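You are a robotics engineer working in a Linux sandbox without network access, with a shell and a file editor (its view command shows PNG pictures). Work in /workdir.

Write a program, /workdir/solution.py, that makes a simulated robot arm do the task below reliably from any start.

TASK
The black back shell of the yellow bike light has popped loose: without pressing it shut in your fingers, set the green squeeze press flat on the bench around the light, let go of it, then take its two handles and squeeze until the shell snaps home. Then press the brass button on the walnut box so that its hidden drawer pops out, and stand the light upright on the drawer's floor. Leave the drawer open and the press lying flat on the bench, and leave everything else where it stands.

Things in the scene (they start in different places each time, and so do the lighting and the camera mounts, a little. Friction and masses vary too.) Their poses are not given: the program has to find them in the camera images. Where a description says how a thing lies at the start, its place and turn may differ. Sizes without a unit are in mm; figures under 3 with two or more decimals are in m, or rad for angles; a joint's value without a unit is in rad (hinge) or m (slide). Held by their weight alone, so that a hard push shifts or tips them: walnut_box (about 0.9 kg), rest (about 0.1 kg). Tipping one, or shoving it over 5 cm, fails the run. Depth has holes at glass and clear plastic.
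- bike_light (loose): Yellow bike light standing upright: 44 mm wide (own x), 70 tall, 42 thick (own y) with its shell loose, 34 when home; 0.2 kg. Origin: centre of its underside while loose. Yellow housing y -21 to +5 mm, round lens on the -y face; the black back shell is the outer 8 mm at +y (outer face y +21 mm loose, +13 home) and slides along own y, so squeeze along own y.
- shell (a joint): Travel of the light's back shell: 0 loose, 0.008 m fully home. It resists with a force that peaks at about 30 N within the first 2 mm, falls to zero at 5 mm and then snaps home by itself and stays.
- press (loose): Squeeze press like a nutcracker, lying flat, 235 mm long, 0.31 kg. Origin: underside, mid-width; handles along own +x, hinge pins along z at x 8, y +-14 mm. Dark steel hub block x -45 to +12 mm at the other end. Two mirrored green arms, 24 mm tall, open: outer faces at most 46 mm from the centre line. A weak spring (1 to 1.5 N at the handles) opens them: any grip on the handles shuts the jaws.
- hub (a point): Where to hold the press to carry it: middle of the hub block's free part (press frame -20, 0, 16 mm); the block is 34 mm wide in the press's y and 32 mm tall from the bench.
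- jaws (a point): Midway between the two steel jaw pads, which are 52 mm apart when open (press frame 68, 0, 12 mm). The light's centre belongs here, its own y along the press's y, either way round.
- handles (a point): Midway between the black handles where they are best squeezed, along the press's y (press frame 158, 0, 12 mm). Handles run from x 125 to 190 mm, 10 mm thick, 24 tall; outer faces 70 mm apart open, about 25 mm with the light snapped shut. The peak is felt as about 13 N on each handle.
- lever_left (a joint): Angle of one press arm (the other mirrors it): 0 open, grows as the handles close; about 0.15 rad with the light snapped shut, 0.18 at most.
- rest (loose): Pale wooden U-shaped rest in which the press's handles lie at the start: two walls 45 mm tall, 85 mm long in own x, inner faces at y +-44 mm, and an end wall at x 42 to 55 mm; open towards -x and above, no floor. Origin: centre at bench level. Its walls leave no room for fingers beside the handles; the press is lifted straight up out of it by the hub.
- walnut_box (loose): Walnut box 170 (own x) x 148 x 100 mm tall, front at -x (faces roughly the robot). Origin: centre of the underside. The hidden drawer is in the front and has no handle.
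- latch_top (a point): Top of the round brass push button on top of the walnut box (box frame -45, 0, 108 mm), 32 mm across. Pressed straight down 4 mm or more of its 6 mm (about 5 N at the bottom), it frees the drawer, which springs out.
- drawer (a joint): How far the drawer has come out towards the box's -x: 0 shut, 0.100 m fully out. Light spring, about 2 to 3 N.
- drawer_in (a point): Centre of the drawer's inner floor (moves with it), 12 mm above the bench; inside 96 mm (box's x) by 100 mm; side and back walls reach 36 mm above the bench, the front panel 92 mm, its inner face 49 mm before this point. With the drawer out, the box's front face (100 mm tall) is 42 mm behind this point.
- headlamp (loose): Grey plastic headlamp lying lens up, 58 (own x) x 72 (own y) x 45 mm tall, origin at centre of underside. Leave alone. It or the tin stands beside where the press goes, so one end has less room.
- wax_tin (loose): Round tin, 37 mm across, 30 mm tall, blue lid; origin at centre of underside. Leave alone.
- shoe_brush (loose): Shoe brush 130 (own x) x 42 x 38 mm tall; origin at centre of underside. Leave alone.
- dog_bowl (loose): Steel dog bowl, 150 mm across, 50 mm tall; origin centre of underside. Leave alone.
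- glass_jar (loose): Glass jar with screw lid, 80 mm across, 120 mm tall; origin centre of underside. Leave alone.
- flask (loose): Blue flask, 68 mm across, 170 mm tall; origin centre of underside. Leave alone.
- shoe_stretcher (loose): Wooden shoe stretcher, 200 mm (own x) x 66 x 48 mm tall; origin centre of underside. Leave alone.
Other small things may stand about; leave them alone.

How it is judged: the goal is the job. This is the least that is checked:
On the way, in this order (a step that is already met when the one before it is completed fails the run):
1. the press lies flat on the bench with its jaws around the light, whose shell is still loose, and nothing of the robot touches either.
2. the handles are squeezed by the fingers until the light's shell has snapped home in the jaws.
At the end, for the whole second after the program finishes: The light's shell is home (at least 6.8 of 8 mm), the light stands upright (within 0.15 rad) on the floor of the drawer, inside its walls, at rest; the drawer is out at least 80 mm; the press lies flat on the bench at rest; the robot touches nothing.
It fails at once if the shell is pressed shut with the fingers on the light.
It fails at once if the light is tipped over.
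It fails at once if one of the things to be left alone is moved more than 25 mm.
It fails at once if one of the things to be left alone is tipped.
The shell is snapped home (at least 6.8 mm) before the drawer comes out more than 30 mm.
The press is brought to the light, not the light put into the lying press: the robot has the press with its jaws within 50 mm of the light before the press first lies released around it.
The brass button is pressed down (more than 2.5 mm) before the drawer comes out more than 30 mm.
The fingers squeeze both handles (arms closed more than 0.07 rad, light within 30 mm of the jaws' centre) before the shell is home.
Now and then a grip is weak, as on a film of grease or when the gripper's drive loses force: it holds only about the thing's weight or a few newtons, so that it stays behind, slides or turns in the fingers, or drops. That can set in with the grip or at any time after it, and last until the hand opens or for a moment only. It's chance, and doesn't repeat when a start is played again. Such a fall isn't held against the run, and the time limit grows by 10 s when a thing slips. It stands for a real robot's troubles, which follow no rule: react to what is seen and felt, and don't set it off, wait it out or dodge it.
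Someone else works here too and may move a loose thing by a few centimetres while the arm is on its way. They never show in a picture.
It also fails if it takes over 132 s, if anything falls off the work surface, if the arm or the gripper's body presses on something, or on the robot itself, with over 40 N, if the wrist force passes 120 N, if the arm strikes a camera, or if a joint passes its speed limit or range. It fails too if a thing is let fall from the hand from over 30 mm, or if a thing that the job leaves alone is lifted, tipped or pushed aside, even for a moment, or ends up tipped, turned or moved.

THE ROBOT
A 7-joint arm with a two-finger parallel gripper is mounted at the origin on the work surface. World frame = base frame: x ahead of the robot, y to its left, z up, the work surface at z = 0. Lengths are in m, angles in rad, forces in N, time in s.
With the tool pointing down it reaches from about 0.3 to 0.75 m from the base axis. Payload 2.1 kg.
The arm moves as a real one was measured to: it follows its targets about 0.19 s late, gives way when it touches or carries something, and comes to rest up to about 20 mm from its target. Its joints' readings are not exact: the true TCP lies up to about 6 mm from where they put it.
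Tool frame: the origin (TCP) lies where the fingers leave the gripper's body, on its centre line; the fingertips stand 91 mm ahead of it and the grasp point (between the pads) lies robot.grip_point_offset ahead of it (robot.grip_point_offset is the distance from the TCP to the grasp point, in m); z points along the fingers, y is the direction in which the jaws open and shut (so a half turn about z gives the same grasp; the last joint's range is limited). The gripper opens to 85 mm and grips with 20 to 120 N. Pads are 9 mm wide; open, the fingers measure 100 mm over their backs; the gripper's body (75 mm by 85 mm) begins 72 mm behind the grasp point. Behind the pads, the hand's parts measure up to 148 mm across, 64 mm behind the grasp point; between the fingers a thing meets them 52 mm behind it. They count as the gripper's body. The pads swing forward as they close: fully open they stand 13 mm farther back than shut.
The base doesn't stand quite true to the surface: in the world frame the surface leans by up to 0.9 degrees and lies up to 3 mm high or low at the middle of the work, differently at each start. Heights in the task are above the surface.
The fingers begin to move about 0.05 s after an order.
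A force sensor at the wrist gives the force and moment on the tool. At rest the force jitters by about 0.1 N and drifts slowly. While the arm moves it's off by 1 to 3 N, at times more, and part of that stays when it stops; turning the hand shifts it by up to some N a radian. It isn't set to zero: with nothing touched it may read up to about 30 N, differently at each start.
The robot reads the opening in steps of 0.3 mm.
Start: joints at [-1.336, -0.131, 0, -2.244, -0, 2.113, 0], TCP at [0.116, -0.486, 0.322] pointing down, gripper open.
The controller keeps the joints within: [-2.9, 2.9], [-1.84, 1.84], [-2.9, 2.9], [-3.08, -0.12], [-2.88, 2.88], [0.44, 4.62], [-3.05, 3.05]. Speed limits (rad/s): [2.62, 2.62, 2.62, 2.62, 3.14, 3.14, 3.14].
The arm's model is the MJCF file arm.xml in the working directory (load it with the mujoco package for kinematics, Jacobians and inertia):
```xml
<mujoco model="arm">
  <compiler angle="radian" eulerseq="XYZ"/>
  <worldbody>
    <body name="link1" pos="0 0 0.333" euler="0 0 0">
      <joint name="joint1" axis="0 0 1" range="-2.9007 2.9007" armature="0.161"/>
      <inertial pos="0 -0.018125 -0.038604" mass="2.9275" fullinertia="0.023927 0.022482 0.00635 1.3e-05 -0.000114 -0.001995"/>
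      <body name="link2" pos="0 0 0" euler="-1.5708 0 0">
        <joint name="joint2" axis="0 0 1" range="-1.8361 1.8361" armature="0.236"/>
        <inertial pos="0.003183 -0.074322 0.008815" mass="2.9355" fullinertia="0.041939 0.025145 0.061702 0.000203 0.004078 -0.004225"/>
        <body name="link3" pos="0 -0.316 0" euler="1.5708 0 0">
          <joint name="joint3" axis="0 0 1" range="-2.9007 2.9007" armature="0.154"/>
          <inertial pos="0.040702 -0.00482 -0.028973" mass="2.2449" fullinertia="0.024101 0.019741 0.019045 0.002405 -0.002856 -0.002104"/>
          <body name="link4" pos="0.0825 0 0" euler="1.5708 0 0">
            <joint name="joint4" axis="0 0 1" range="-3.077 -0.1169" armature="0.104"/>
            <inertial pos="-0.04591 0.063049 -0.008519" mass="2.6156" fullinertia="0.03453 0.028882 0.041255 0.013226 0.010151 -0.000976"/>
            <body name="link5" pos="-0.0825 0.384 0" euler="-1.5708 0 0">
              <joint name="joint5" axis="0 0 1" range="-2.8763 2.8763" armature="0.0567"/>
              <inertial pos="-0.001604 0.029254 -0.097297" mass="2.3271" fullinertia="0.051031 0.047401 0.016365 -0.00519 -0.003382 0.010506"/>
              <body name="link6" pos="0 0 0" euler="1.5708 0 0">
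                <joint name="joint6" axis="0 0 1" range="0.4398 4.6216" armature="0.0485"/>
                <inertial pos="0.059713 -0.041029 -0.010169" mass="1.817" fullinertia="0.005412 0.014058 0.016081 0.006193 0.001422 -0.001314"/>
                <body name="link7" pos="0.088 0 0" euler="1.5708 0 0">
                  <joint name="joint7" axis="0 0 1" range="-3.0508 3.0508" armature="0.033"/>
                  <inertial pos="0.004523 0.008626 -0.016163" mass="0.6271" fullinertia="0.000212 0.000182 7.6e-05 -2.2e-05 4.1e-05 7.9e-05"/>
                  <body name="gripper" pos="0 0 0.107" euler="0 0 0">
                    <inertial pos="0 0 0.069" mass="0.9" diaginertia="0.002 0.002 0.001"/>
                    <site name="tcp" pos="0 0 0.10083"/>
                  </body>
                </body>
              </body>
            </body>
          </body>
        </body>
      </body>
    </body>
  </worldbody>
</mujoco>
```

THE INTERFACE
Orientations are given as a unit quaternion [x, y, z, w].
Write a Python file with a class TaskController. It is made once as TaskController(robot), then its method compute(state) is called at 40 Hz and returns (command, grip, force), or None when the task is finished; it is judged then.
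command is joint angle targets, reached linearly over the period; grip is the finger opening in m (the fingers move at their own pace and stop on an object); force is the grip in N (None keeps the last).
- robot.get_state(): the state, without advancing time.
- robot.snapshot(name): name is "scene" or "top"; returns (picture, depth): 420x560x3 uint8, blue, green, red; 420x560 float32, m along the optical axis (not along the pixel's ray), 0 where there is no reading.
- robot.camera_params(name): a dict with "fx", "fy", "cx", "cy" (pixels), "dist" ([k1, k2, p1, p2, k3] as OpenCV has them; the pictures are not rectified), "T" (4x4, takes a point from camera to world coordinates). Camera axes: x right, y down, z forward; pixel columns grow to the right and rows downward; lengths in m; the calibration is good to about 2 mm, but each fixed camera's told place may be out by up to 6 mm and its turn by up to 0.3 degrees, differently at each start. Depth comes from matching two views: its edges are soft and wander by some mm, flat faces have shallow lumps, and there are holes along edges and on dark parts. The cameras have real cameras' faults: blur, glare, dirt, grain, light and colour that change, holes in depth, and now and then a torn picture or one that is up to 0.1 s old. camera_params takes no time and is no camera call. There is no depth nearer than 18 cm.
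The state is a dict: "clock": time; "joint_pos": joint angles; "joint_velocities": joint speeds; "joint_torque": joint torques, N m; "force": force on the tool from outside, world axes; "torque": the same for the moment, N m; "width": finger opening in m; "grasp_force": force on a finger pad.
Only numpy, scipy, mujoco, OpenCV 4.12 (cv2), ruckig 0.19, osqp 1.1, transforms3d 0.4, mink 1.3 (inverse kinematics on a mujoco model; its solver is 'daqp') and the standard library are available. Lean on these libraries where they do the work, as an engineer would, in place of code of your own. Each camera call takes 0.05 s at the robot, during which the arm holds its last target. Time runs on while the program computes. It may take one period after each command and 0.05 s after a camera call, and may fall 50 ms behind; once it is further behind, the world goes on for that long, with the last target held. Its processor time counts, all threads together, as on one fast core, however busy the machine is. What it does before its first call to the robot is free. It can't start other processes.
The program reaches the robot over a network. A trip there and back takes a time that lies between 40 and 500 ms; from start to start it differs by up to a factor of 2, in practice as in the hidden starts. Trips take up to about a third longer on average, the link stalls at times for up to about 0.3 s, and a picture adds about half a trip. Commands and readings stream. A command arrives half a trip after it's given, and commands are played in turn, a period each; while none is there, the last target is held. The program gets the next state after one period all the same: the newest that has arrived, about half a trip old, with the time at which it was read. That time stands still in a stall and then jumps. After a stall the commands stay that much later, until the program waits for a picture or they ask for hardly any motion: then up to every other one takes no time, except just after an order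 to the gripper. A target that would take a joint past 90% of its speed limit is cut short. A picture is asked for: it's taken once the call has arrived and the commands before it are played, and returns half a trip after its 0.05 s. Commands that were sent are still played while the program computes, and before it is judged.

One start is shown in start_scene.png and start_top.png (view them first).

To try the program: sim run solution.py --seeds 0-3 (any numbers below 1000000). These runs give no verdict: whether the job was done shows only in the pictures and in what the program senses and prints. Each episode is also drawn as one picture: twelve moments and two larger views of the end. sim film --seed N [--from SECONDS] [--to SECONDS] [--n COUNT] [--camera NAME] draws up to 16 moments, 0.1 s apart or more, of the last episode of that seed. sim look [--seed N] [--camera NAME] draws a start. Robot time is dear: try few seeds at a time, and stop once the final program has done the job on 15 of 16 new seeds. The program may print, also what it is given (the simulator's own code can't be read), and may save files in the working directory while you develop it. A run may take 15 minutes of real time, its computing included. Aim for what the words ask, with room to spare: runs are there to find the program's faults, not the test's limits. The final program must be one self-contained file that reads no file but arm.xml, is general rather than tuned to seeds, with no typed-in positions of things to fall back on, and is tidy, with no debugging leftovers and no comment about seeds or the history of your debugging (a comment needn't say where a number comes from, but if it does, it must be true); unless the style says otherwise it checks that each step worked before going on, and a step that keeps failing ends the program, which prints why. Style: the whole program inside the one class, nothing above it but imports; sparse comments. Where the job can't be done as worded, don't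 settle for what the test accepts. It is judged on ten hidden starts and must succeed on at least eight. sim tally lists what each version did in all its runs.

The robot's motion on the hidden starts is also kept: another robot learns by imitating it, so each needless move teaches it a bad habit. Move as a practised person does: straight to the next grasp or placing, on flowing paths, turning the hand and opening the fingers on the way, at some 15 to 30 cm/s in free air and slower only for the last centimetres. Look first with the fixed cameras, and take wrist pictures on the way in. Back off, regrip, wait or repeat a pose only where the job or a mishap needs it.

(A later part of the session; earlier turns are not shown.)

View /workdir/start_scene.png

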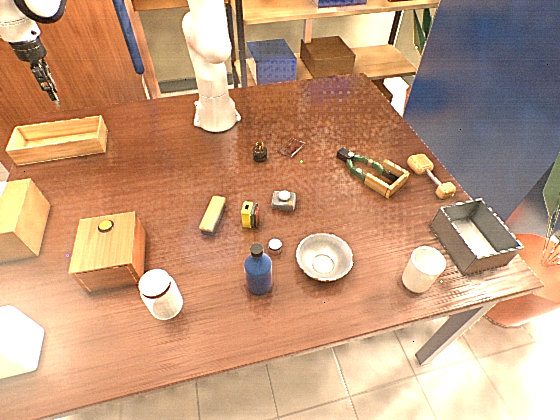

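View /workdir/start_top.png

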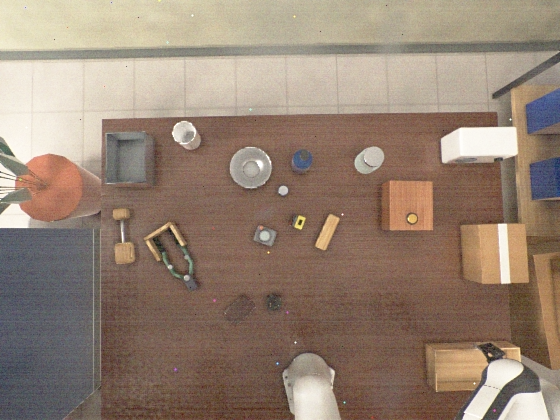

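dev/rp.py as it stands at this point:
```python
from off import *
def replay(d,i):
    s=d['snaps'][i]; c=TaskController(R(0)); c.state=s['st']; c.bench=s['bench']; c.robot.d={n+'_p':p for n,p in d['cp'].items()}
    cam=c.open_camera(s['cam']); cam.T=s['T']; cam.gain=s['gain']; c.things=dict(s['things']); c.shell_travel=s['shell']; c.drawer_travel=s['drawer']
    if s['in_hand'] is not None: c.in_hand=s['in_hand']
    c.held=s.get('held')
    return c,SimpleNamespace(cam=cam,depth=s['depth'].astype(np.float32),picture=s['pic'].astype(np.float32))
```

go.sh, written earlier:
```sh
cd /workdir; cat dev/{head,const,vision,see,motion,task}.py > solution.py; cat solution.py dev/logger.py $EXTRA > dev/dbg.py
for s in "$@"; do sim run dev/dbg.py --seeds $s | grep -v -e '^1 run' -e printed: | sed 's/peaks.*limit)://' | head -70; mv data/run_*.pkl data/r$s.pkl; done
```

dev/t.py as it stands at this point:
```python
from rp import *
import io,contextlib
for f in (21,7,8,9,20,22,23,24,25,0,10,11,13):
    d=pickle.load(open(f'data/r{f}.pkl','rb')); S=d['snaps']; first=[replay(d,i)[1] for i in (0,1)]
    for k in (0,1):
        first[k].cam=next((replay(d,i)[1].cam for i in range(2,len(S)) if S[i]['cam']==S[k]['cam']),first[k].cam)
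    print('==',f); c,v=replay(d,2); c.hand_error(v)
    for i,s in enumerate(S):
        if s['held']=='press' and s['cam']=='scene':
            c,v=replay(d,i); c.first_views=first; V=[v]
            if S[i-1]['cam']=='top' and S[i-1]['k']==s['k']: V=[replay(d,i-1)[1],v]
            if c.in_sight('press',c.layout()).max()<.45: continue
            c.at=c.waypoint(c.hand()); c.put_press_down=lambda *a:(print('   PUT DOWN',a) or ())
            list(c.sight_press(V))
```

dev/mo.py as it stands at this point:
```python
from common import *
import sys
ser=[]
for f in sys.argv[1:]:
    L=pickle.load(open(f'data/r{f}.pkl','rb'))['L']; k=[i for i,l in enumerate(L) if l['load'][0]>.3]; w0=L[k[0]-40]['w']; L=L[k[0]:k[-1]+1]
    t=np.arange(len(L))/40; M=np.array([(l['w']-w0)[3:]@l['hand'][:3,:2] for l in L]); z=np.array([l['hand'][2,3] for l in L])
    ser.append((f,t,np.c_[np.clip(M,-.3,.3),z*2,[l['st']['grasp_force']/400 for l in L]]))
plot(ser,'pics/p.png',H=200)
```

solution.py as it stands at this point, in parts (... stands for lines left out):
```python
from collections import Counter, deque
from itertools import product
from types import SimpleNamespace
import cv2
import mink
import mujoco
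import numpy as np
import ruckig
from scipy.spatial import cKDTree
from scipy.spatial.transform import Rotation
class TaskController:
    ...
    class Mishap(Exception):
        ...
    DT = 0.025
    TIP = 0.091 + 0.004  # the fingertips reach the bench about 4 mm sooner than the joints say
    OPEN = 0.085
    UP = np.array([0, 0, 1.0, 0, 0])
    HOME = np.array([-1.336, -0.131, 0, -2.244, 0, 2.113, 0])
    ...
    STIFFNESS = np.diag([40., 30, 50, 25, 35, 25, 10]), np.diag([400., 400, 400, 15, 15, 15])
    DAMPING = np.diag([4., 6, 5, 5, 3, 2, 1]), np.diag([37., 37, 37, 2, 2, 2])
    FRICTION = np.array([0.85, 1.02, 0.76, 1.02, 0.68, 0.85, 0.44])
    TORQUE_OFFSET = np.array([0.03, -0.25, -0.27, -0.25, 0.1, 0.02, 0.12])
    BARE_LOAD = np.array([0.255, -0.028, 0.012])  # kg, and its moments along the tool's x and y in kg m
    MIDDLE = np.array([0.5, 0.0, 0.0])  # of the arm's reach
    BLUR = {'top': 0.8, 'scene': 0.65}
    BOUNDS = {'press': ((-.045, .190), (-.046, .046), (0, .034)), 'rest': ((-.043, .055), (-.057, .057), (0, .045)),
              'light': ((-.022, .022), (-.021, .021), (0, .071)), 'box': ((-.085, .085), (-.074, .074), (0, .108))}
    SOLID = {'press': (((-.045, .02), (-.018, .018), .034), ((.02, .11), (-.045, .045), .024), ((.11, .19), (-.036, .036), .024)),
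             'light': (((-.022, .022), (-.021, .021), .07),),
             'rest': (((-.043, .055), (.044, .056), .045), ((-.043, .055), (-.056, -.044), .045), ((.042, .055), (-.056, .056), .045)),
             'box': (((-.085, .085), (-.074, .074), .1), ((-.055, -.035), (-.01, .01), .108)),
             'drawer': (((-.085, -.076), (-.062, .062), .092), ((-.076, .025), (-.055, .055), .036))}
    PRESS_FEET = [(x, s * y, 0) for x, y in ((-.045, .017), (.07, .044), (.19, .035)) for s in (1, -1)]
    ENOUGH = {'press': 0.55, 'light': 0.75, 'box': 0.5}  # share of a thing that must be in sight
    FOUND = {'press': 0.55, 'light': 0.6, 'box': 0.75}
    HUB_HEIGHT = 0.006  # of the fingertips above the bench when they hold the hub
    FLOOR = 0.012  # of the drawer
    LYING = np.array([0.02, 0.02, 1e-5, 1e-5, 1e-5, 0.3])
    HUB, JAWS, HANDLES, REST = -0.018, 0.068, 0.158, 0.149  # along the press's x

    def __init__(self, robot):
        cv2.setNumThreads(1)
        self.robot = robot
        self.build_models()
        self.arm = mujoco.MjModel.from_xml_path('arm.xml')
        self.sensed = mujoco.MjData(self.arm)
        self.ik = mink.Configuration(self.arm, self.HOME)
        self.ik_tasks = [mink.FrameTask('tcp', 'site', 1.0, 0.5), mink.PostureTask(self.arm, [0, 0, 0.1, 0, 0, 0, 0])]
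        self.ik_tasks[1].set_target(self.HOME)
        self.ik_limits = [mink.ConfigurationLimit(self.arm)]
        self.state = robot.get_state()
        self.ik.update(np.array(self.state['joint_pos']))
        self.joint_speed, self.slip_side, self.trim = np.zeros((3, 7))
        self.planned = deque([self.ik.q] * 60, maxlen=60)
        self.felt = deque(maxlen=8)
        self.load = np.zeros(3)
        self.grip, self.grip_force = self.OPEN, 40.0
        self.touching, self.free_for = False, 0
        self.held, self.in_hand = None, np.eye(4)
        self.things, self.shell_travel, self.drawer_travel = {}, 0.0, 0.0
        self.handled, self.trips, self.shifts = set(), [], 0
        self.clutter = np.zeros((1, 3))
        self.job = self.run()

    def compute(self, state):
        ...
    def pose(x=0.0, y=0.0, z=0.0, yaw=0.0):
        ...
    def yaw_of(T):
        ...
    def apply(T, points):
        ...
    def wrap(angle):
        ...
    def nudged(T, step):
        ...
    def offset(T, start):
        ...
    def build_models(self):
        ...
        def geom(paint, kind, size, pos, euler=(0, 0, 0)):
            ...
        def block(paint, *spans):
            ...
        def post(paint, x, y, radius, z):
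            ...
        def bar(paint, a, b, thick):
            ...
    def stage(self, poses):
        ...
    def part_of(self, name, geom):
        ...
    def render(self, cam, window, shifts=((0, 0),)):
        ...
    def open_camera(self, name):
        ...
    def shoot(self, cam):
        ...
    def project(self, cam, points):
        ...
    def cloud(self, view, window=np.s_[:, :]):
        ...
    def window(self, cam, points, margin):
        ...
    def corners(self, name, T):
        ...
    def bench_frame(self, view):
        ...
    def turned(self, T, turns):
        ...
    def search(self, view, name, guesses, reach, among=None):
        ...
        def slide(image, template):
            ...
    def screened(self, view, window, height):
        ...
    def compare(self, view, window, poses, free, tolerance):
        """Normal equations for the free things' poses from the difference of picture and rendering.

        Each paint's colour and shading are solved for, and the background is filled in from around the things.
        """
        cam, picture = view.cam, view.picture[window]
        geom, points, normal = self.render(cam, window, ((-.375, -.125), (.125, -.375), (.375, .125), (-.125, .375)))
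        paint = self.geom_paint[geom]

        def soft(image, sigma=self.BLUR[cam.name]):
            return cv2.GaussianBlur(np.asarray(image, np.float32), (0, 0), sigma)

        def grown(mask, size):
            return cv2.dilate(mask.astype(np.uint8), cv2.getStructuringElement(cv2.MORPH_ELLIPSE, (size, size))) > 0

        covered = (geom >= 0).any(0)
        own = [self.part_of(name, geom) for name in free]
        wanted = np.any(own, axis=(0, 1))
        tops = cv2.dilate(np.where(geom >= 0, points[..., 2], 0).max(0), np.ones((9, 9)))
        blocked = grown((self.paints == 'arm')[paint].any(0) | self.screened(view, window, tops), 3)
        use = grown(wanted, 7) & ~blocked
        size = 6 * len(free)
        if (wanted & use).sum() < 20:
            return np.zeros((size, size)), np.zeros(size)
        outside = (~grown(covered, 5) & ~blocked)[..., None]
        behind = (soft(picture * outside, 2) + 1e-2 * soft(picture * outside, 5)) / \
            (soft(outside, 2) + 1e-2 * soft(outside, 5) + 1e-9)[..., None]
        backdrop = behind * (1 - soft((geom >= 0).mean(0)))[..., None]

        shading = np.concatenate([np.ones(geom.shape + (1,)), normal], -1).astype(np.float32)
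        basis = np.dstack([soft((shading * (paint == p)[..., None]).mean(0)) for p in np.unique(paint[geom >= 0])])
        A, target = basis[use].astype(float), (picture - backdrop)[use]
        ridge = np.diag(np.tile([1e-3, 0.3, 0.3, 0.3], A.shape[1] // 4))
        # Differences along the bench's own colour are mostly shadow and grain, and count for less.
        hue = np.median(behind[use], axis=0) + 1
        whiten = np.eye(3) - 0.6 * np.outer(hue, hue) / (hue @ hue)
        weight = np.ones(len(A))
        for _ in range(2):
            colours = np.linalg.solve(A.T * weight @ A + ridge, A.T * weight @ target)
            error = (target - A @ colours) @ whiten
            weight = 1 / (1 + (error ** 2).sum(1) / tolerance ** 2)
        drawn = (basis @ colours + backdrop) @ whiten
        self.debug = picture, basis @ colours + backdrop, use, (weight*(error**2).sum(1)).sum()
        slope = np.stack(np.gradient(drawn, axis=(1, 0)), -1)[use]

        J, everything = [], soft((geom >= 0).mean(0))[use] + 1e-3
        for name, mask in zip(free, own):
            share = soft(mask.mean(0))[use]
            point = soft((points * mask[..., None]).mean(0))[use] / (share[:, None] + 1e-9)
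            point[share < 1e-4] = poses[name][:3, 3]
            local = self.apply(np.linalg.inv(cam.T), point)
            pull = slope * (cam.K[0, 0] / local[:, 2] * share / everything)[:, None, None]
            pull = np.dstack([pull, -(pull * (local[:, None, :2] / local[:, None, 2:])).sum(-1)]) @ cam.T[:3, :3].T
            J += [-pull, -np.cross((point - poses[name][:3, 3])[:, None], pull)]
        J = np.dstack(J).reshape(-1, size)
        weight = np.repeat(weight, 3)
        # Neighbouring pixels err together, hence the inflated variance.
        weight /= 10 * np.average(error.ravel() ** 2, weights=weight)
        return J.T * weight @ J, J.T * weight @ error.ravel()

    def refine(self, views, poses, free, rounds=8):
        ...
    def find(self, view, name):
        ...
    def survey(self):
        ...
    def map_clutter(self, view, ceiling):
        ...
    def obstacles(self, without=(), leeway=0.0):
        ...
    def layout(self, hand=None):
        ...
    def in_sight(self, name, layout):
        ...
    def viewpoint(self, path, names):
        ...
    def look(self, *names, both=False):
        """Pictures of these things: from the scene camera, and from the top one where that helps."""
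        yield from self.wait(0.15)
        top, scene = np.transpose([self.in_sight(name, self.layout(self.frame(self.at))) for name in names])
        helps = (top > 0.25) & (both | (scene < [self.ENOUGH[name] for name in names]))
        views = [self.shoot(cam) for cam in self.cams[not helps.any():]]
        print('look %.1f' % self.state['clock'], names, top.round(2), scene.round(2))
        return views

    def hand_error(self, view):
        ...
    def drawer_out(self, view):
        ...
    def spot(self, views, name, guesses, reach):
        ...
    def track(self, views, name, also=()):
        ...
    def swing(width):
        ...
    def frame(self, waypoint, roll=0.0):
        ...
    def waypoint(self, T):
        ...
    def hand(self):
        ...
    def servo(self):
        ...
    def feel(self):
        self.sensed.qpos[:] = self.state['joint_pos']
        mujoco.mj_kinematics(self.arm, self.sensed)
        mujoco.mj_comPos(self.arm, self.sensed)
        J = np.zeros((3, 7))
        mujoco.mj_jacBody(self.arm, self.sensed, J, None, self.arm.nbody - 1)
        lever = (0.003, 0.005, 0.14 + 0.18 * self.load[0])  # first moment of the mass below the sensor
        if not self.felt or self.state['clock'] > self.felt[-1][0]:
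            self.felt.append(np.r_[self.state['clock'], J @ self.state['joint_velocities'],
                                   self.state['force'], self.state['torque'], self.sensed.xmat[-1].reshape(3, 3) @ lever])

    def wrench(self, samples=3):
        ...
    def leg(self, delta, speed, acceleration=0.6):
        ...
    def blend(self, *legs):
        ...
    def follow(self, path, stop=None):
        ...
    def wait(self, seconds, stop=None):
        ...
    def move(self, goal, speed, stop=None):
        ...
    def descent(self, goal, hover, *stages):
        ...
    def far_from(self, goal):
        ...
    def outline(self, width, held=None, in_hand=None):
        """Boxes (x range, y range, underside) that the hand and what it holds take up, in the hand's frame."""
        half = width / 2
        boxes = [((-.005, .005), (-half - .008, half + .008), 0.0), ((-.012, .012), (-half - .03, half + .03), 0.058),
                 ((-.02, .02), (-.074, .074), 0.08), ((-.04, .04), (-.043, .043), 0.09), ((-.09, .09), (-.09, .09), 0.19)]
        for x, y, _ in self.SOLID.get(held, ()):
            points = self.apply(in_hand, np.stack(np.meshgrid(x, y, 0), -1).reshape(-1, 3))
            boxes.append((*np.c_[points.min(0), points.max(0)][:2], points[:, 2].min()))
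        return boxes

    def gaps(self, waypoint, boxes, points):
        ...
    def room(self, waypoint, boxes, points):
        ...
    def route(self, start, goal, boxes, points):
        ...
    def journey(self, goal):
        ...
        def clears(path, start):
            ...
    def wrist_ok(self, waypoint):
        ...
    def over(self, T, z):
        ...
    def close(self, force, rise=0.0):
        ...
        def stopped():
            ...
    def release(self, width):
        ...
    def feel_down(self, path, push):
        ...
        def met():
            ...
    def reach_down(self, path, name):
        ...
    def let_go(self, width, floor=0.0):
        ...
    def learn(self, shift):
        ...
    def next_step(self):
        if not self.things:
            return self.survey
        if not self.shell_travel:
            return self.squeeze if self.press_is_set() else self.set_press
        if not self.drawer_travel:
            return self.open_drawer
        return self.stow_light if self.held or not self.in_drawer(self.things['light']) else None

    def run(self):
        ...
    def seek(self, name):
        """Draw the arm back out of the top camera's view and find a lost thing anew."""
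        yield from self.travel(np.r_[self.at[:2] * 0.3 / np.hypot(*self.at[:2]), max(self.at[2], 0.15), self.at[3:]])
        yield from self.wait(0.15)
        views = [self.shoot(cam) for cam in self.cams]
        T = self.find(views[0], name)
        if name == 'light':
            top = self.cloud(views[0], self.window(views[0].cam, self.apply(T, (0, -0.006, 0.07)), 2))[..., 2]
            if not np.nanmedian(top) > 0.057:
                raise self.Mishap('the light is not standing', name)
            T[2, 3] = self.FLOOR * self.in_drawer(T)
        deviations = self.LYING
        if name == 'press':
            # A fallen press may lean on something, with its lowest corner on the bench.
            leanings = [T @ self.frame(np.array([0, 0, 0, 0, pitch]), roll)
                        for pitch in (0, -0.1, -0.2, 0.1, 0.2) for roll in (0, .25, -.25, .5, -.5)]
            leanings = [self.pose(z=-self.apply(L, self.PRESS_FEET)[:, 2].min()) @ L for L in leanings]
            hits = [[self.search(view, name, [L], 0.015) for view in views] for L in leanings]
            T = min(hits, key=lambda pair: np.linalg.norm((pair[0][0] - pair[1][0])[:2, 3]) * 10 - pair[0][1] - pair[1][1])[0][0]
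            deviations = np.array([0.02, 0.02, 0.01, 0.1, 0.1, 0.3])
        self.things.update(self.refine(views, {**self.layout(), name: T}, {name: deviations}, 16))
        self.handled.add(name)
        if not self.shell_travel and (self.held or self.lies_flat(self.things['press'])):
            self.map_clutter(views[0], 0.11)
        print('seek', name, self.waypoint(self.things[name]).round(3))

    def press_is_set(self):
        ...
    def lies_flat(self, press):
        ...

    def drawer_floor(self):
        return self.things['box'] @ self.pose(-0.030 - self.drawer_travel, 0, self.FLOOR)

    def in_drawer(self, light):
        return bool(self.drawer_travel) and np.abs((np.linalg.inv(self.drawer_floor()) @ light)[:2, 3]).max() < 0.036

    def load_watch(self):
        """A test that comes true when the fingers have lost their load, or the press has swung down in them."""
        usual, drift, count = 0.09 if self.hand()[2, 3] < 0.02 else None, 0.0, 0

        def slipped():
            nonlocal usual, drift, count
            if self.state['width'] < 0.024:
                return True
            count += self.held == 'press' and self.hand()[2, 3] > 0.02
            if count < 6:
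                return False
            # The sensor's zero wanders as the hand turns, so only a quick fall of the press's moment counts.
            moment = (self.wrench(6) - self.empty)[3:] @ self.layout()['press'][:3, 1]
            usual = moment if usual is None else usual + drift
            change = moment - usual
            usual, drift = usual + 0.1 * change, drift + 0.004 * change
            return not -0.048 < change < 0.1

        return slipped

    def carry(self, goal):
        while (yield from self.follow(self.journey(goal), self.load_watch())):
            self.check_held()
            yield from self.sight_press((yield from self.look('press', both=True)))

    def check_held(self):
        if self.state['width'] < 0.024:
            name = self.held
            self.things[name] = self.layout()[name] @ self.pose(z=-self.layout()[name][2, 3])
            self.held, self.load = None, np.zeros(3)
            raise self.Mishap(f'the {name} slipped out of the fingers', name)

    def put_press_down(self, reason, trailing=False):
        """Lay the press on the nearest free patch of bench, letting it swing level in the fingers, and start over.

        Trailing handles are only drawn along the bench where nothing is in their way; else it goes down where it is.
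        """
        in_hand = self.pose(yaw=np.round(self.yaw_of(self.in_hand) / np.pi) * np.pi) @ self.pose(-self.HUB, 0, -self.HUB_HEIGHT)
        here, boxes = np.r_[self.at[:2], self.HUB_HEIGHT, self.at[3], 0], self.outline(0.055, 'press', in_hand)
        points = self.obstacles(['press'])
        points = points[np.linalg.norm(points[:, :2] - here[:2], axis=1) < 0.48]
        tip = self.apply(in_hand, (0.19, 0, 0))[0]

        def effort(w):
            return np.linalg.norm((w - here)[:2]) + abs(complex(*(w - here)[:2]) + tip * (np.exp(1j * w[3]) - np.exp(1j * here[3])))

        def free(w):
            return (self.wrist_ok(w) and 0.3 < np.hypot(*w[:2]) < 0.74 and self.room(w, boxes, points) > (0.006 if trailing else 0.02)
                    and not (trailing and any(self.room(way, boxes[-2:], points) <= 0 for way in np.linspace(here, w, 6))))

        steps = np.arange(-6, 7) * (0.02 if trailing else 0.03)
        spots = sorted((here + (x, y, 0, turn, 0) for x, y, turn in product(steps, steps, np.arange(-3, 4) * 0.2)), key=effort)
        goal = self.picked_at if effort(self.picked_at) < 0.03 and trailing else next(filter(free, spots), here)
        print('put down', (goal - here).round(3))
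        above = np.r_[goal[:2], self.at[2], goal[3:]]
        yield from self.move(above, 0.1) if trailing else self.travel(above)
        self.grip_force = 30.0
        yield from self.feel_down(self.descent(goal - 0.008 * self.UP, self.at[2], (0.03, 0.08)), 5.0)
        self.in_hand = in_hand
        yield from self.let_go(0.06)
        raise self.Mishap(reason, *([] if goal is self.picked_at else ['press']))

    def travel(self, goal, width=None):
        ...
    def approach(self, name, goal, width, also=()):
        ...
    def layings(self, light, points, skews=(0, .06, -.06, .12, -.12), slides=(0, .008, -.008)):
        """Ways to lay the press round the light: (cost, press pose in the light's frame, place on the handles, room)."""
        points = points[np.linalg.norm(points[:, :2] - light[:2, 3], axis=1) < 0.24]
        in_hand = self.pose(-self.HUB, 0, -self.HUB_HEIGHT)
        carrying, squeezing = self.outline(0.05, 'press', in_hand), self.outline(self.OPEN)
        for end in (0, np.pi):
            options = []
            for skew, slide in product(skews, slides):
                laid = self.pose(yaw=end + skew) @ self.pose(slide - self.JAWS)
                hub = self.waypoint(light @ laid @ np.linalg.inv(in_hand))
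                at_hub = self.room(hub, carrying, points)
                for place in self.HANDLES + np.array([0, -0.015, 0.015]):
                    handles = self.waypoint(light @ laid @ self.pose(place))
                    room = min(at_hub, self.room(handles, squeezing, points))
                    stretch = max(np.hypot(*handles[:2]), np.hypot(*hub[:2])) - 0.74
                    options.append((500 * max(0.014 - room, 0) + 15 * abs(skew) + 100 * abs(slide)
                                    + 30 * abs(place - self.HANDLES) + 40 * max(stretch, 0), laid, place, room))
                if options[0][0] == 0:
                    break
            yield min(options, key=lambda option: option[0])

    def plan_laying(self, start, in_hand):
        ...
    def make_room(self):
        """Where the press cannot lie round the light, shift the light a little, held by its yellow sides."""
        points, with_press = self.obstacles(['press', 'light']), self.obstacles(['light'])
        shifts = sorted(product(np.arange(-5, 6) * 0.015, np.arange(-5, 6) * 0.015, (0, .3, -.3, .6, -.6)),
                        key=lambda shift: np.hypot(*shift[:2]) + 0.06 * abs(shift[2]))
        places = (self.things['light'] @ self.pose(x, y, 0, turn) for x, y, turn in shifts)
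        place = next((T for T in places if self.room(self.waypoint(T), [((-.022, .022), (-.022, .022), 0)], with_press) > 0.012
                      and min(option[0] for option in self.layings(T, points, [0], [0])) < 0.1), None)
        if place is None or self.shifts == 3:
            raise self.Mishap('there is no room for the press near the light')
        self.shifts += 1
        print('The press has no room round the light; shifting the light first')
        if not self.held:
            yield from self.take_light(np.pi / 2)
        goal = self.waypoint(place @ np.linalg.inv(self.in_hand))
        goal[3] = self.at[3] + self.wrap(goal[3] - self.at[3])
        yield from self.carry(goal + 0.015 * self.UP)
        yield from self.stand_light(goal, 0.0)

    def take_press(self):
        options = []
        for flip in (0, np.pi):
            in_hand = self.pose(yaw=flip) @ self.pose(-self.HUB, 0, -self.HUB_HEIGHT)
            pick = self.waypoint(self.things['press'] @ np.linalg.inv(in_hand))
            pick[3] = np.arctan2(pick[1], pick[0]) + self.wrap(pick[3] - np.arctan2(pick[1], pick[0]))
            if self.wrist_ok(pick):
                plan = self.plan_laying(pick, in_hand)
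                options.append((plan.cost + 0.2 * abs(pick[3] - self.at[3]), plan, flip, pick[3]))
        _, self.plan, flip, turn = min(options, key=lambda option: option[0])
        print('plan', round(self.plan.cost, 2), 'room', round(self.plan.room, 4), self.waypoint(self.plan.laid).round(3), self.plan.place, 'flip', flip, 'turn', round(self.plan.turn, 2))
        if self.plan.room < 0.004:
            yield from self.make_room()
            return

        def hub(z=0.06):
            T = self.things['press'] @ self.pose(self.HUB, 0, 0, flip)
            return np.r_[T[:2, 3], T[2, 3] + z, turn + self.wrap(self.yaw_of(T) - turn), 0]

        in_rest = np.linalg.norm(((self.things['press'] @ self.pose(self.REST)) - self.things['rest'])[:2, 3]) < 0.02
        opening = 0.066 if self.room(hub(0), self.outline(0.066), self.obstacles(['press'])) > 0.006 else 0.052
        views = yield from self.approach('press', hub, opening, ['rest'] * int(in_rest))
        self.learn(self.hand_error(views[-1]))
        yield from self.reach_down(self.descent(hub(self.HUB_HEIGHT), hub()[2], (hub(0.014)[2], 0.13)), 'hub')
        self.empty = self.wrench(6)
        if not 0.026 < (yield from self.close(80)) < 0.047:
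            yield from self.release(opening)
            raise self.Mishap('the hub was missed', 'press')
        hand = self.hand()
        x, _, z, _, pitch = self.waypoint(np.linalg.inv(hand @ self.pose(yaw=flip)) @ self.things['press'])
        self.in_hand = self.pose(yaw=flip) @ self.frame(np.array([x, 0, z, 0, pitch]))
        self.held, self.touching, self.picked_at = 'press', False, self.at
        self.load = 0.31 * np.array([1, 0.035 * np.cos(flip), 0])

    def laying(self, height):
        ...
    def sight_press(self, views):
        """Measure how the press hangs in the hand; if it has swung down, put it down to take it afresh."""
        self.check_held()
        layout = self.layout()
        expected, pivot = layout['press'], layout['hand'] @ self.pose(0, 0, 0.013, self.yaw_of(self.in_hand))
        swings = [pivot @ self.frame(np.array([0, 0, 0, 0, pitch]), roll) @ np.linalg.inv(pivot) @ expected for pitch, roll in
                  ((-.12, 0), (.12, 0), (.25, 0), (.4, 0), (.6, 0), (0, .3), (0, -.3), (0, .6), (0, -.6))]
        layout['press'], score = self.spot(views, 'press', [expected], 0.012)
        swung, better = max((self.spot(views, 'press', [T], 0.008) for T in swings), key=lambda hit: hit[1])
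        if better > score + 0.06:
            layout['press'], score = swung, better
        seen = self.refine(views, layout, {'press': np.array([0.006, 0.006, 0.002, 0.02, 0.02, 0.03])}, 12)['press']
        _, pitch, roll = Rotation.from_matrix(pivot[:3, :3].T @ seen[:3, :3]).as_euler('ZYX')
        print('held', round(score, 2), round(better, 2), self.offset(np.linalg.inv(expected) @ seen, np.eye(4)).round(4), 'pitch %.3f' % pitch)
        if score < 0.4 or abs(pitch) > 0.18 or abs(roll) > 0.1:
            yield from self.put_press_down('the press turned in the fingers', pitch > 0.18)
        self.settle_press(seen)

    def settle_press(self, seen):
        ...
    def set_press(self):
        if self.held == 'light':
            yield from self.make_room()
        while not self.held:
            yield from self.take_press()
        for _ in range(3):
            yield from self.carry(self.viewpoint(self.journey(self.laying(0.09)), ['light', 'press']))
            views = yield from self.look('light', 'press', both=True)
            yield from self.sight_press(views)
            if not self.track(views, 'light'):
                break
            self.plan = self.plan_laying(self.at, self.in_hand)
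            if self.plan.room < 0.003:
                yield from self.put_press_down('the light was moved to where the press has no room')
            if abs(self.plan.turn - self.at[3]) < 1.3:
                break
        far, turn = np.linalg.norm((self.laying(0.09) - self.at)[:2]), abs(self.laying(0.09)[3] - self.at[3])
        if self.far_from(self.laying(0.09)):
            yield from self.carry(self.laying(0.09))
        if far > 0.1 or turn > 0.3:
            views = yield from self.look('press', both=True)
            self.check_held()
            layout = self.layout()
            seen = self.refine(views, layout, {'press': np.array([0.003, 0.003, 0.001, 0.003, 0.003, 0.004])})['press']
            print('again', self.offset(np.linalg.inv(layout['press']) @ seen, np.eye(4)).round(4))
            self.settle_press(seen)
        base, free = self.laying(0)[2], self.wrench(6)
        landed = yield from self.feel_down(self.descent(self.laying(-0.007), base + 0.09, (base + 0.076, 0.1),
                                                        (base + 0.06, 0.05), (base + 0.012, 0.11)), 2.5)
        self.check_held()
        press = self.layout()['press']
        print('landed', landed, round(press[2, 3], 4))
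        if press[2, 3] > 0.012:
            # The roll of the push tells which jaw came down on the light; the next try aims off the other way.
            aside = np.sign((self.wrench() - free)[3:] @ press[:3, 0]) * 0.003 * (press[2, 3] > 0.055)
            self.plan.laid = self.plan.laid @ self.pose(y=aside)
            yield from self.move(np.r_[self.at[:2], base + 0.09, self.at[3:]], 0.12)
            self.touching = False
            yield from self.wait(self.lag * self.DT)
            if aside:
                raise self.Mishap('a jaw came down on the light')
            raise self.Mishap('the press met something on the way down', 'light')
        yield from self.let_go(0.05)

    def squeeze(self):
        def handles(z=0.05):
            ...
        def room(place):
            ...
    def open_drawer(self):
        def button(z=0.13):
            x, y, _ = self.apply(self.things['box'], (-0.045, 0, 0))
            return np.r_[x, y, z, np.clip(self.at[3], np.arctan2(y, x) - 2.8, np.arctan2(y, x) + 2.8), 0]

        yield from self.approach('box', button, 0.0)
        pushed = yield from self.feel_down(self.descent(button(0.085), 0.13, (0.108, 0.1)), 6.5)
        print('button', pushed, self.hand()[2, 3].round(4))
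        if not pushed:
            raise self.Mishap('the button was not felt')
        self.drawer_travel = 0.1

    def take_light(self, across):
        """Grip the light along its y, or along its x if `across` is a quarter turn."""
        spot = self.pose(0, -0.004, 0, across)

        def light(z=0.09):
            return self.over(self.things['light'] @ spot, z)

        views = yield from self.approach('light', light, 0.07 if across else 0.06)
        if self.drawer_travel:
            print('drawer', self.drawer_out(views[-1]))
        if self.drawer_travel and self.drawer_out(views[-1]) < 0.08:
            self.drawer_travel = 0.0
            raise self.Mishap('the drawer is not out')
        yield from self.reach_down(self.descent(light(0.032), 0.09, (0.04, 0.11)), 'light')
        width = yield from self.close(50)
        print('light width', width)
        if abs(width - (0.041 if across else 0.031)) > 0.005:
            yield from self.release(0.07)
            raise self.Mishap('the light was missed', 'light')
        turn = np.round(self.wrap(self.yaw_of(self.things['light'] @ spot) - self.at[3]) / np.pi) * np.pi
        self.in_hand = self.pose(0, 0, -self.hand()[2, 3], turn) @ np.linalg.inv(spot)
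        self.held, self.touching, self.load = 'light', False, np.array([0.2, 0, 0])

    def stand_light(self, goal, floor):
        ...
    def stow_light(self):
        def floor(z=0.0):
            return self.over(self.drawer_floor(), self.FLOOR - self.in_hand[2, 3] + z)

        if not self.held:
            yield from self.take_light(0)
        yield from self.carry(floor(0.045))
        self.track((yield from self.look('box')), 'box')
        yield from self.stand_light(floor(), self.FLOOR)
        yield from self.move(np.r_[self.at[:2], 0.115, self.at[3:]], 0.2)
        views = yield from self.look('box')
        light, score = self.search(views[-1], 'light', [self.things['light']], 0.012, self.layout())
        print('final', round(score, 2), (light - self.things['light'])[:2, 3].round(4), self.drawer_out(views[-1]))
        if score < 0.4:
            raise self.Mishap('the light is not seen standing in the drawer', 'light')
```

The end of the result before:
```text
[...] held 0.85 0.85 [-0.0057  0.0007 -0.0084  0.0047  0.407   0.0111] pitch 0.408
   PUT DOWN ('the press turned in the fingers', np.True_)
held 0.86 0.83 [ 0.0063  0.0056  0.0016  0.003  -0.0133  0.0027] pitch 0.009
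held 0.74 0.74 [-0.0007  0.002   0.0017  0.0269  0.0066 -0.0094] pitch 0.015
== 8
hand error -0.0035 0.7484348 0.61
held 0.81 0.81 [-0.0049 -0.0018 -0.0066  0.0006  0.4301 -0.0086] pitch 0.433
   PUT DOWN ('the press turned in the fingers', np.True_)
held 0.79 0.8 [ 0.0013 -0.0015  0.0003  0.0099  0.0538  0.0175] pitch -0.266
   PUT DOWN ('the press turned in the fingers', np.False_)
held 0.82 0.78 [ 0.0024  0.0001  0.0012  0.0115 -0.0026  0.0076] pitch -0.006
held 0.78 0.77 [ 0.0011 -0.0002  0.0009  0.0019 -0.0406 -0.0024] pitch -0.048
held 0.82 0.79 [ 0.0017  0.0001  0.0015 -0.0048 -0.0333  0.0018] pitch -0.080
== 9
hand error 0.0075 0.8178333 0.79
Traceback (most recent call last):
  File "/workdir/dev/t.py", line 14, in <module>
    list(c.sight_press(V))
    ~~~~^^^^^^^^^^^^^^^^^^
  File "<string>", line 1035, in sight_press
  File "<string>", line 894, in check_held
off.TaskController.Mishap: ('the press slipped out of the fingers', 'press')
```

```bash
cd /workdir; export OMP_NUM_THREADS=1 OPENBLAS_NUM_THREADS=1
sed -i 's/(21,7,8,9,20/(20/' dev/t.py; python dev/t.py
```

```text
== 20
hand error 0.0 0.90595305 0.94
held 0.82 0.81 [ 0.0012 -0.0027 -0.0004 -0.0096  0.0265 -0.0094] pitch 0.029
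== 22
hand error 0.006 0.92149323 0.98
held 0.82 0.79 [ 0.0014  0.0004  0.0016  0.0129  0.0109 -0.0032] pitch 0.013
== 23
hand error -0.0035 0.9762851 1.0
held 0.74 0.74 [-0.0021  0.0048  0.0008 -0.0073  0.0061  0.0021] pitch 0.006
== 24
hand error 0.009000000000000001 0.9349237 0.99
held 0.84 0.81 [-0.0004 -0.0005  0.0004  0.0123  0.0009 -0.009 ] pitch 0.002
== 25
hand error -0.006 0.89800584 0.93
held 0.8 0.78 [0.0011 0.008  0.002  0.0213 0.004  0.0197] pitch 0.005
== 0
hand error -0.0045000000000000005 0.75023454 0.93
held 0.78 0.79 [ 0.0119  0.0046 -0.0002 -0.0005 -0.0181 -0.0015] pitch -0.017
held 0.77 0.76 [-0.0002  0.0002 -0.0001  0.0236  0.0052  0.0038] pitch -0.012
== 10
hand error 0.002 0.7930921 0.94
held 0.81 0.79 [ 0.0025 -0.0028  0.0008 -0.0178 -0.0006  0.0166] pitch 0.002
held 0.8 0.74 [-0.0001 -0.0007 -0.0003 -0.0104 -0.003   0.0018] pitch -0.002
== 11
hand error -0.0085 0.91984355 0.9
held 0.8 0.79 [ 0.0026  0.0085 -0.0022  0.025   0.0363  0.0019] pitch 0.037
== 13
hand error 0.0005 0.90118873 0.95
held 0.84 0.79 [ 0.0015 -0.0001  0.002  -0.0101  0.0095 -0.0025] pitch 0.011
```

```bash
cd /workdir; export OMP_NUM_THREADS=1 OPENBLAS_NUM_THREADS=1
cat > dev/t2.py <<'E'
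from rp import *
for f in (21,20,22,23,24,25,0,10,11,12,13):
    d=pickle.load(open(f'data/r{f}.pkl','rb')); S=d['snaps']
    c,v=replay(d,len(S)-1); print(f,S[-1]['cam'],round(float(c.drawer_out(v)),4))
E
python dev/t2.py; awk 'length>120{print FILENAME":"FNR": "length}' dev/{const,vision,see,motion,task}.py | wc -l; awk 'length>120' solution.py; cat dev/ed.py dev/weak.py
```

```text
21 scene 0.0957
20 scene 0.0946
22 scene 0.0963
23 scene 0.0997
24 scene 0.0982
25 scene 0.0983
0 scene 0.1007
10 scene 0.0981
11 scene 0.1008
12 scene 0.0981
13 scene 0.0993
28
    SOLID = {'press': (((-.045, .02), (-.018, .018), .034), ((.02, .11), (-.045, .045), .024), ((.11, .19), (-.036, .036), .024)),
             'rest': (((-.043, .055), (.044, .056), .045), ((-.043, .055), (-.056, -.044), .045), ((.042, .055), (-.056, .056), .045)),
            parts[name] = [block('pad', (-4.5, 4.5), (0, s * 6.5), (0, 46)), block('finger', (-5, 5), (s * 5, s * 10), (22, 50)),
            template = cv2.GaussianBlur(np.dstack([self.geom_tinted[geom], 0.7 * points[..., 2] / top * own]), (0, 0), 1.0)
            scores = 2 * slide(seen, template) / (expected + slide(energy, cv2.dilate(own.astype(np.uint8), np.ones((7, 7)))))
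                pixel = self.project(cam, centre)[0] + (u + wide[1].start - small[1].start, v + wide[0].start - small[0].start)
            H, g = map(sum, zip(*[self.compare(v, w, poses, free, 50 if k < 2 else 25) for v, w in zip(views, windows)]))
        print('track', name, moved, round(score, 2), round(same, 2), self.offset(self.things[name], before)[[0, 1, 5]].round(4))
            self.ik.integrate_inplace(mink.solve_ik(self.ik, self.ik_tasks, 1.0, 'daqp', 1e-6, limits=self.ik_limits), 1.0)
                                   self.state['force'], self.state['torque'], self.sensed.xmat[-1].reshape(3, 3) @ lever])
                 ((-.02, .02), (-.074, .074), 0.08), ((-.04, .04), (-.043, .043), 0.09), ((-.09, .09), (-.09, .09), 0.19)]
        return min(np.min(gap[height > waypoint[2] - 0.004], initial=1) for gap, height in self.gaps(waypoint, boxes, points))
        needed = [max(np.max(height[gap < 0.02], initial=-1) for gap, height in self.gaps(start + offset, boxes, points))
                 or (yield from self.move(goal - 0.012 * self.UP, 0.02, met)) or (yield from self.wait(self.lag * self.DT, met)))
        if (yield from self.follow(path, lambda: self.wrench()[2] - free > 5 and self.hand()[2, 3] > path[-1, 2] + 0.004)):
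            T = min(hits, key=lambda pair: np.linalg.norm((pair[0][0] - pair[1][0])[:2, 3]) * 10 - pair[0][1] - pair[1][1])[0][0]
        in_hand = self.pose(yaw=np.round(self.yaw_of(self.in_hand) / np.pi) * np.pi) @ self.pose(-self.HUB, 0, -self.HUB_HEIGHT)
            return np.linalg.norm((w - here)[:2]) + abs(complex(*(w - here)[:2]) + tip * (np.exp(1j * w[3]) - np.exp(1j * here[3])))
            return (self.wrist_ok(w) and 0.3 < np.hypot(*w[:2]) < 0.74 and self.room(w, boxes, points) > (0.006 if trailing else 0.02)
                    and not (trailing and any(self.room(way, boxes[-2:], points) <= 0 for way in np.linspace(here, w, 6))))
        spots = sorted((here + (x, y, 0, turn, 0) for x, y, turn in product(steps, steps, np.arange(-3, 4) * 0.2)), key=effort)
        """Ways to lay the press round the light: (cost, press pose in the light's frame, place on the handles, room)."""
        place = next((T for T in places if self.room(self.waypoint(T), [((-.022, .022), (-.022, .022), 0)], with_press) > 0.012
        print('plan', round(self.plan.cost, 2), 'room', round(self.plan.room, 4), self.waypoint(self.plan.laid).round(3), self.plan.place, 'flip', flip, 'turn', round(self.plan.turn, 2))
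        swings = [pivot @ self.frame(np.array([0, 0, 0, 0, pitch]), roll) @ np.linalg.inv(pivot) @ expected for pitch, roll in
        print('held', round(score, 2), round(better, 2), self.offset(np.linalg.inv(expected) @ seen, np.eye(4)).round(4), 'pitch %.3f' % pitch)
            return self.room(self.over(self.things['press'] @ self.pose(place), 0), self.outline(self.OPEN), self.obstacles(['press']))
        landed = yield from self.feel_down(self.descent(goal - 0.006 * self.UP, self.at[2], (goal[2] + 0.012, 0.1)), 2.0)
def sub(f,a,b):
    f=f'/workdir/dev/{f}.py'; s=open(f).read(); assert s.count(a)==1,(f,a,s.count(a)); open(f,'w').write(s.replace(a,b))
def between(f,a,b,new):
    f=f'/workdir/dev/{f}.py'; s=open(f).read(); i=s.index(a); j=s.index(b,i) if b else len(s); open(f,'w').write(s[:i]+new+s[j:])

B2 = TaskController
class TaskController(B2):
    n=0; over_=False; w=None
    def compute(s,st):
        what,start,dur,target=eval(open('/workdir/dev/weak.txt').read()) if not hasattr(s,'cfg') else s.cfg
        s.cfg=what,start,dur,target
        r=B2.compute(s,st)
        if r is None or s.over_: return r
        if s.held==what:
            s.n+=1
            if s.n>=start:
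                if s.n>start+dur: s.over_=True; return r
                if s.n==start: print('WEAK at',st['clock'])
                return r[0],target,r[2]
        elif s.n: s.over_=True
        return r
```

```bash
cd /workdir; cp -r dev dev_verbose; cd dev
python - <<'E'
from ed import *
import re
for f in ('see','task'):
    p=f'/workdir/dev/{f}.py'; s=open(p).read()
    s=s.replace("""        if self.drawer_travel:
            print('drawer', self.drawer_out(views[-1]))
""","")
    s=re.sub(r"(?m)^ +print\('(look|hand error|track|seek|put down|plan|held|again|landed|light in press|squeezed|button|light width|final)\b.*\n","",s)
    open(p,'w').write(s)
sub('vision',"        self.debug = picture, basis @ colours + backdrop, use, (weight*(error**2).sum(1)).sum()\n","")
sub('see',"""        views = [self.shoot(cam) for cam in self.cams[not helps.any():]]
        return views
""","""        return [self.shoot(cam) for cam in self.cams[not helps.any():]]
""")

# constants and state
between('const',"    SOLID = {","    PRESS_FEET","""    SOLID = {  # x range, y range and height of each block
        'press': (((-.045, .02), (-.018, .018), .034), ((.02, .11), (-.045, .045), .024),
                  ((.11, .19), (-.036, .036), .024)),
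        'light': (((-.022, .022), (-.021, .021), .07),),
        'rest': (((-.043, .055), (.044, .056), .045), ((-.043, .055), (-.056, -.044), .045),
                 ((.042, .055), (-.056, .056), .045)),
        'box': (((-.085, .085), (-.074, .074), .1), ((-.055, -.035), (-.01, .01), .108)),
        'drawer': (((-.085, -.076), (-.062, .062), .092), ((-.076, .025), (-.055, .055), .036))}
""")
sub('const',"0.6, 'box': 0.75}\n","0.6, 'box': 0.75}  # least match score\n")
sub('const',"1e-5, 0.3])\n","1e-5, 0.3])  # prior deviations of a pose on the bench\n")
sub('const',"""        self.felt = deque(maxlen=8)
""","""        self.cams, self.first_views, self.bench = [], [], np.eye(4)
        self.at, self.roll = self.waypoint(self.hand()), 0.0
        self.trips, self.lag = [], 0
        self.felt, self.empty = deque(maxlen=8), np.zeros(6)
""")
sub('const',"""        self.handled, self.trips, self.shifts = set(), [], 0
""","""        self.plan = self.picked_at = None
        self.handled, self.shifts, self.finished = set(), 0, False
""")

# long lines
sub('vision',"""(0, 46)), block('finger', (-5, 5), (s * 5, s * 10), (22, 50)),
""","""(0, 46)),
                           block('finger', (-5, 5), (s * 5, s * 10), (22, 50)),
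""")
sub('vision',"""            template = cv2.GaussianBlur(np.dstack([self.geom_tinted[geom], 0.7 * points[..., 2] / top * own]), (0, 0), 1.0)
""","""            template = np.dstack([self.geom_tinted[geom], 0.7 * points[..., 2] / top * own])
            template = cv2.GaussianBlur(template, (0, 0), 1.0)
""")
sub('vision',"""            scores = 2 * slide(seen, template) / (expected + slide(energy, cv2.dilate(own.astype(np.uint8), np.ones((7, 7)))))
""","""            around = cv2.dilate(own.astype(np.uint8), np.ones((7, 7)))
            scores = 2 * slide(seen, template) / (expected + slide(energy, around))
""")
sub('vision',"""                pixel = self.project(cam, centre)[0] + (u + wide[1].start - small[1].start, v + wide[0].start - small[0].start)
""","""                shift = u + wide[1].start - small[1].start, v + wide[0].start - small[0].start
                pixel = self.project(cam, centre)[0] + shift
""")
sub('vision',"""            H, g = map(sum, zip(*[self.compare(v, w, poses, free, 50 if k < 2 else 25) for v, w in zip(views, windows)]))
""","""            tolerance = 50 if k < 2 else 25
            H, g = map(sum, zip(*[self.compare(v, w, poses, free, tolerance) for v, w in zip(views, windows)]))
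""")
sub('motion',"""            self.ik.integrate_inplace(mink.solve_ik(self.ik, self.ik_tasks, 1.0, 'daqp', 1e-6, limits=self.ik_limits), 1.0)
""","""            step = mink.solve_ik(self.ik, self.ik_tasks, 1.0, 'daqp', 1e-6, limits=self.ik_limits)
            self.ik.integrate_inplace(step, 1.0)
""")
sub('motion',"""self.state['joint_velocities'],
                                   self.state['force'], self.state['torque'],""","""self.state['joint_velocities'], self.state['force'],
                                   self.state['torque'],""")
between('motion',"        boxes = [((-.005","        for x, y, _ in self.SOLID.get(held","""        boxes = [((-.005, .005), (-half - .008, half + .008), 0.0), ((-.012, .012), (-half - .03, half + .03), 0.058),
                 ((-.02, .02), (-.074, .074), 0.08), ((-.04, .04), (-.043, .043), 0.09),
                 ((-.09, .09), (-.09, .09), 0.19)]
""")
sub('motion',"initial=1) for gap, height in self.gaps(waypoint","initial=1)\n                   for gap, height in self.gaps(waypoint")
sub('motion',"""initial=-1) for gap, height in self.gaps(start + offset, boxes, points))
                  for offset in across[::4]]""","""initial=-1)
                      for gap, height in self.gaps(start + offset, boxes, points)) for offset in across[::4]]""")
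sub('motion',"0.02, met)) or (yield","0.02, met))\n                 or (yield")
sub('motion',"""        if (yield from self.follow(path, lambda: self.wrench()[2] - free > 5 and self.hand()[2, 3] > path[-1, 2] + 0.004)):
""","""
        def blocked():
            return self.wrench()[2] - free > 5 and self.hand()[2, 3] > path[-1, 2] + 0.004

        if (yield from self.follow(path, blocked)):
""")
sub('task',"""            T = min(hits, key=lambda pair: np.linalg.norm((pair[0][0] - pair[1][0])[:2, 3]) * 10 - pair[0][1] - pair[1][1])[0][0]
""","""            misfit = [10 * np.linalg.norm((A - B)[:2, 3]) - a - b for (A, a), (B, b) in hits]
            T = hits[np.argmin(misfit)][0][0]
""")
between('task',"        in_hand = self.pose(yaw=np.round","        points = self.obstacles(['press'])","""        in_hand = self.hub_grasp(np.round(self.yaw_of(self.in_hand) / np.pi) * np.pi)
        here, boxes = np.r_[self.at[:2], self.HUB_HEIGHT, self.at[3], 0], self.outline(0.055, 'press', in_hand)
""")
between('task',"        def effort(w):","        goal = self.picked_at","""        def effort(w):
            shift = complex(*(w - here)[:2])
            return abs(shift) + abs(shift + tip * (np.exp(1j * w[3]) - np.exp(1j * here[3])))

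        def free(w):
            if not (self.wrist_ok(w) and 0.3 < np.hypot(*w[:2]) < 0.74):
                return False
            if not trailing:
                return self.room(w, boxes, points) > 0.02
            return (self.room(w, boxes, points) > 0.006
                    and all(self.room(way, boxes[-2:], points) > 0 for way in np.linspace(here, w, 6)))

        steps, turns = np.arange(-6, 7) * (0.02 if trailing else 0.03), np.arange(-3, 4) * 0.2
        spots = sorted((here + (x, y, 0, turn, 0) for x, y, turn in product(steps, steps, turns)), key=effort)
""")
sub('task',"    def load_watch(self):","""    def hub_grasp(self, flip=0.0):
        \"\"\"The press's pose in the hand that holds it squarely by the hub.\"\"\"
        return self.pose(yaw=flip) @ self.pose(-self.HUB, 0, -self.HUB_HEIGHT)

    def load_watch(self):""")
sub('task',"        in_hand = self.pose(-self.HUB, 0, -self.HUB_HEIGHT)\n","        in_hand = self.hub_grasp()\n")
sub('task',"            in_hand = self.pose(yaw=flip) @ self.pose(-self.HUB, 0, -self.HUB_HEIGHT)\n","            in_hand = self.hub_grasp(flip)\n")
sub('task',"(cost, press pose in the light's frame, place on the handles, room)","(cost, pose in the light's frame, place on the handles, room)")
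between('task',"        place = next((T for T in places","        if place is None","""        footprint = [((-.022, .022), (-.022, .022), 0)]
        place = next((T for T in places if self.room(self.waypoint(T), footprint, with_press) > 0.012
                      and min(option[0] for option in self.layings(T, points, [0], [0])) < 0.1), None)
""")
between('task',"        swings = [pivot","        layout['press'], score = self.spot","""        tilts = (-.12, 0), (.12, 0), (.25, 0), (.4, 0), (.6, 0), (0, .3), (0, -.3), (0, .6), (0, -.6)
        swings = [pivot @ self.frame(np.array([0, 0, 0, 0, pitch]), roll) @ np.linalg.inv(pivot) @ expected
                  for pitch, roll in tilts]
""")
sub('task',"""            return self.room(self.over(self.things['press'] @ self.pose(place), 0), self.outline(self.OPEN), self.obstacles(['press']))
""","""            grasp = self.over(self.things['press'] @ self.pose(place), 0)
            return self.room(grasp, self.outline(self.OPEN), self.obstacles(['press']))
""")
sub('task',"""        landed = yield from self.feel_down(self.descent(goal - 0.006 * self.UP, self.at[2], (goal[2] + 0.012, 0.1)), 2.0)
""","""        path = self.descent(goal - 0.006 * self.UP, self.at[2], (goal[2] + 0.012, 0.1))
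        landed = yield from self.feel_down(path, 2.0)
""")
sub('task',"""        landed = yield from self.feel_down(self.descent(self.laying(-0.007), base + 0.09, (base + 0.076, 0.1),
                                                        (base + 0.06, 0.05), (base + 0.012, 0.11)), 2.5)
""","""        stages = (base + 0.076, 0.1), (base + 0.06, 0.05), (base + 0.012, 0.11)
        yield from self.feel_down(self.descent(self.laying(-0.007), base + 0.09, *stages), 2.5)
""")
sub('task',"""        pushed = yield from self.feel_down(self.descent(button(0.085), 0.13, (0.108, 0.1)), 6.5)
        if not pushed:
""","""        if not (yield from self.feel_down(self.descent(button(0.085), 0.13, (0.108, 0.1)), 6.5)):
""")

# bounded carry, final inspection as its own step
between('task',"    def carry(self, goal):","    def check_held","""    def carry(self, goal):
        for _ in range(4):
            if not (yield from self.follow(self.journey(goal), self.load_watch())):
                return
            self.check_held()
            yield from self.sight_press((yield from self.look('press', both=True)))
        raise self.Mishap('the press keeps shifting in the fingers')

""")
sub('task',"""        return self.stow_light if self.held or not self.in_drawer(self.things['light']) else None
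""","""        if self.held or not self.in_drawer(self.things['light']):
            return self.stow_light
        return None if self.finished else self.inspect
""")
between('task',"        views = yield from self.look('box')\n        light, score",None,"""
    def inspect(self):
        view = (yield from self.look('box'))[-1]
        if self.search(view, 'light', [self.things['light']], 0.012, self.layout())[1] < 0.4:
            raise self.Mishap('the light is not seen standing in the drawer', 'light')
        if self.drawer_out(view) < 0.08:
            raise self.Mishap('the drawer has not stayed out')
        self.finished = True
""")
E
cd ..; bash dev/go.sh; python -m py_compile solution.py; awk 'length>120' solution.py; grep -n "print(" solution.py; python -m pyflakes solution.py 2>&1 | head; sed -n '/def stow_light/,$p' solution.py
```

```text
833:                print(f'{self.state["clock"]:.1f} s, {step.__name__}: {reason}')
836:                    print(f'Giving up: {step.__name__} keeps failing')
838:        print(f'Done at {self.state["clock"]:.1f} s')
1015:        print('The press has no room round the light; shifting the light first')
    def stow_light(self):
        def floor(z=0.0):
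            return self.over(self.drawer_floor(), self.FLOOR - self.in_hand[2, 3] + z)

        if not self.held:
            yield from self.take_light(0)
        yield from self.carry(floor(0.045))
        self.track((yield from self.look('box')), 'box')
        yield from self.stand_light(floor(), self.FLOOR)
        yield from self.move(np.r_[self.at[:2], 0.115, self.at[3:]], 0.2)

    def inspect(self):
        view = (yield from self.look('box'))[-1]
        if self.search(view, 'light', [self.things['light']], 0.012, self.layout())[1] < 0.4:
            raise self.Mishap('the light is not seen standing in the drawer', 'light')
        if self.drawer_out(view) < 0.08:
            raise self.Mishap('the drawer has not stayed out')
        self.finished = True
```

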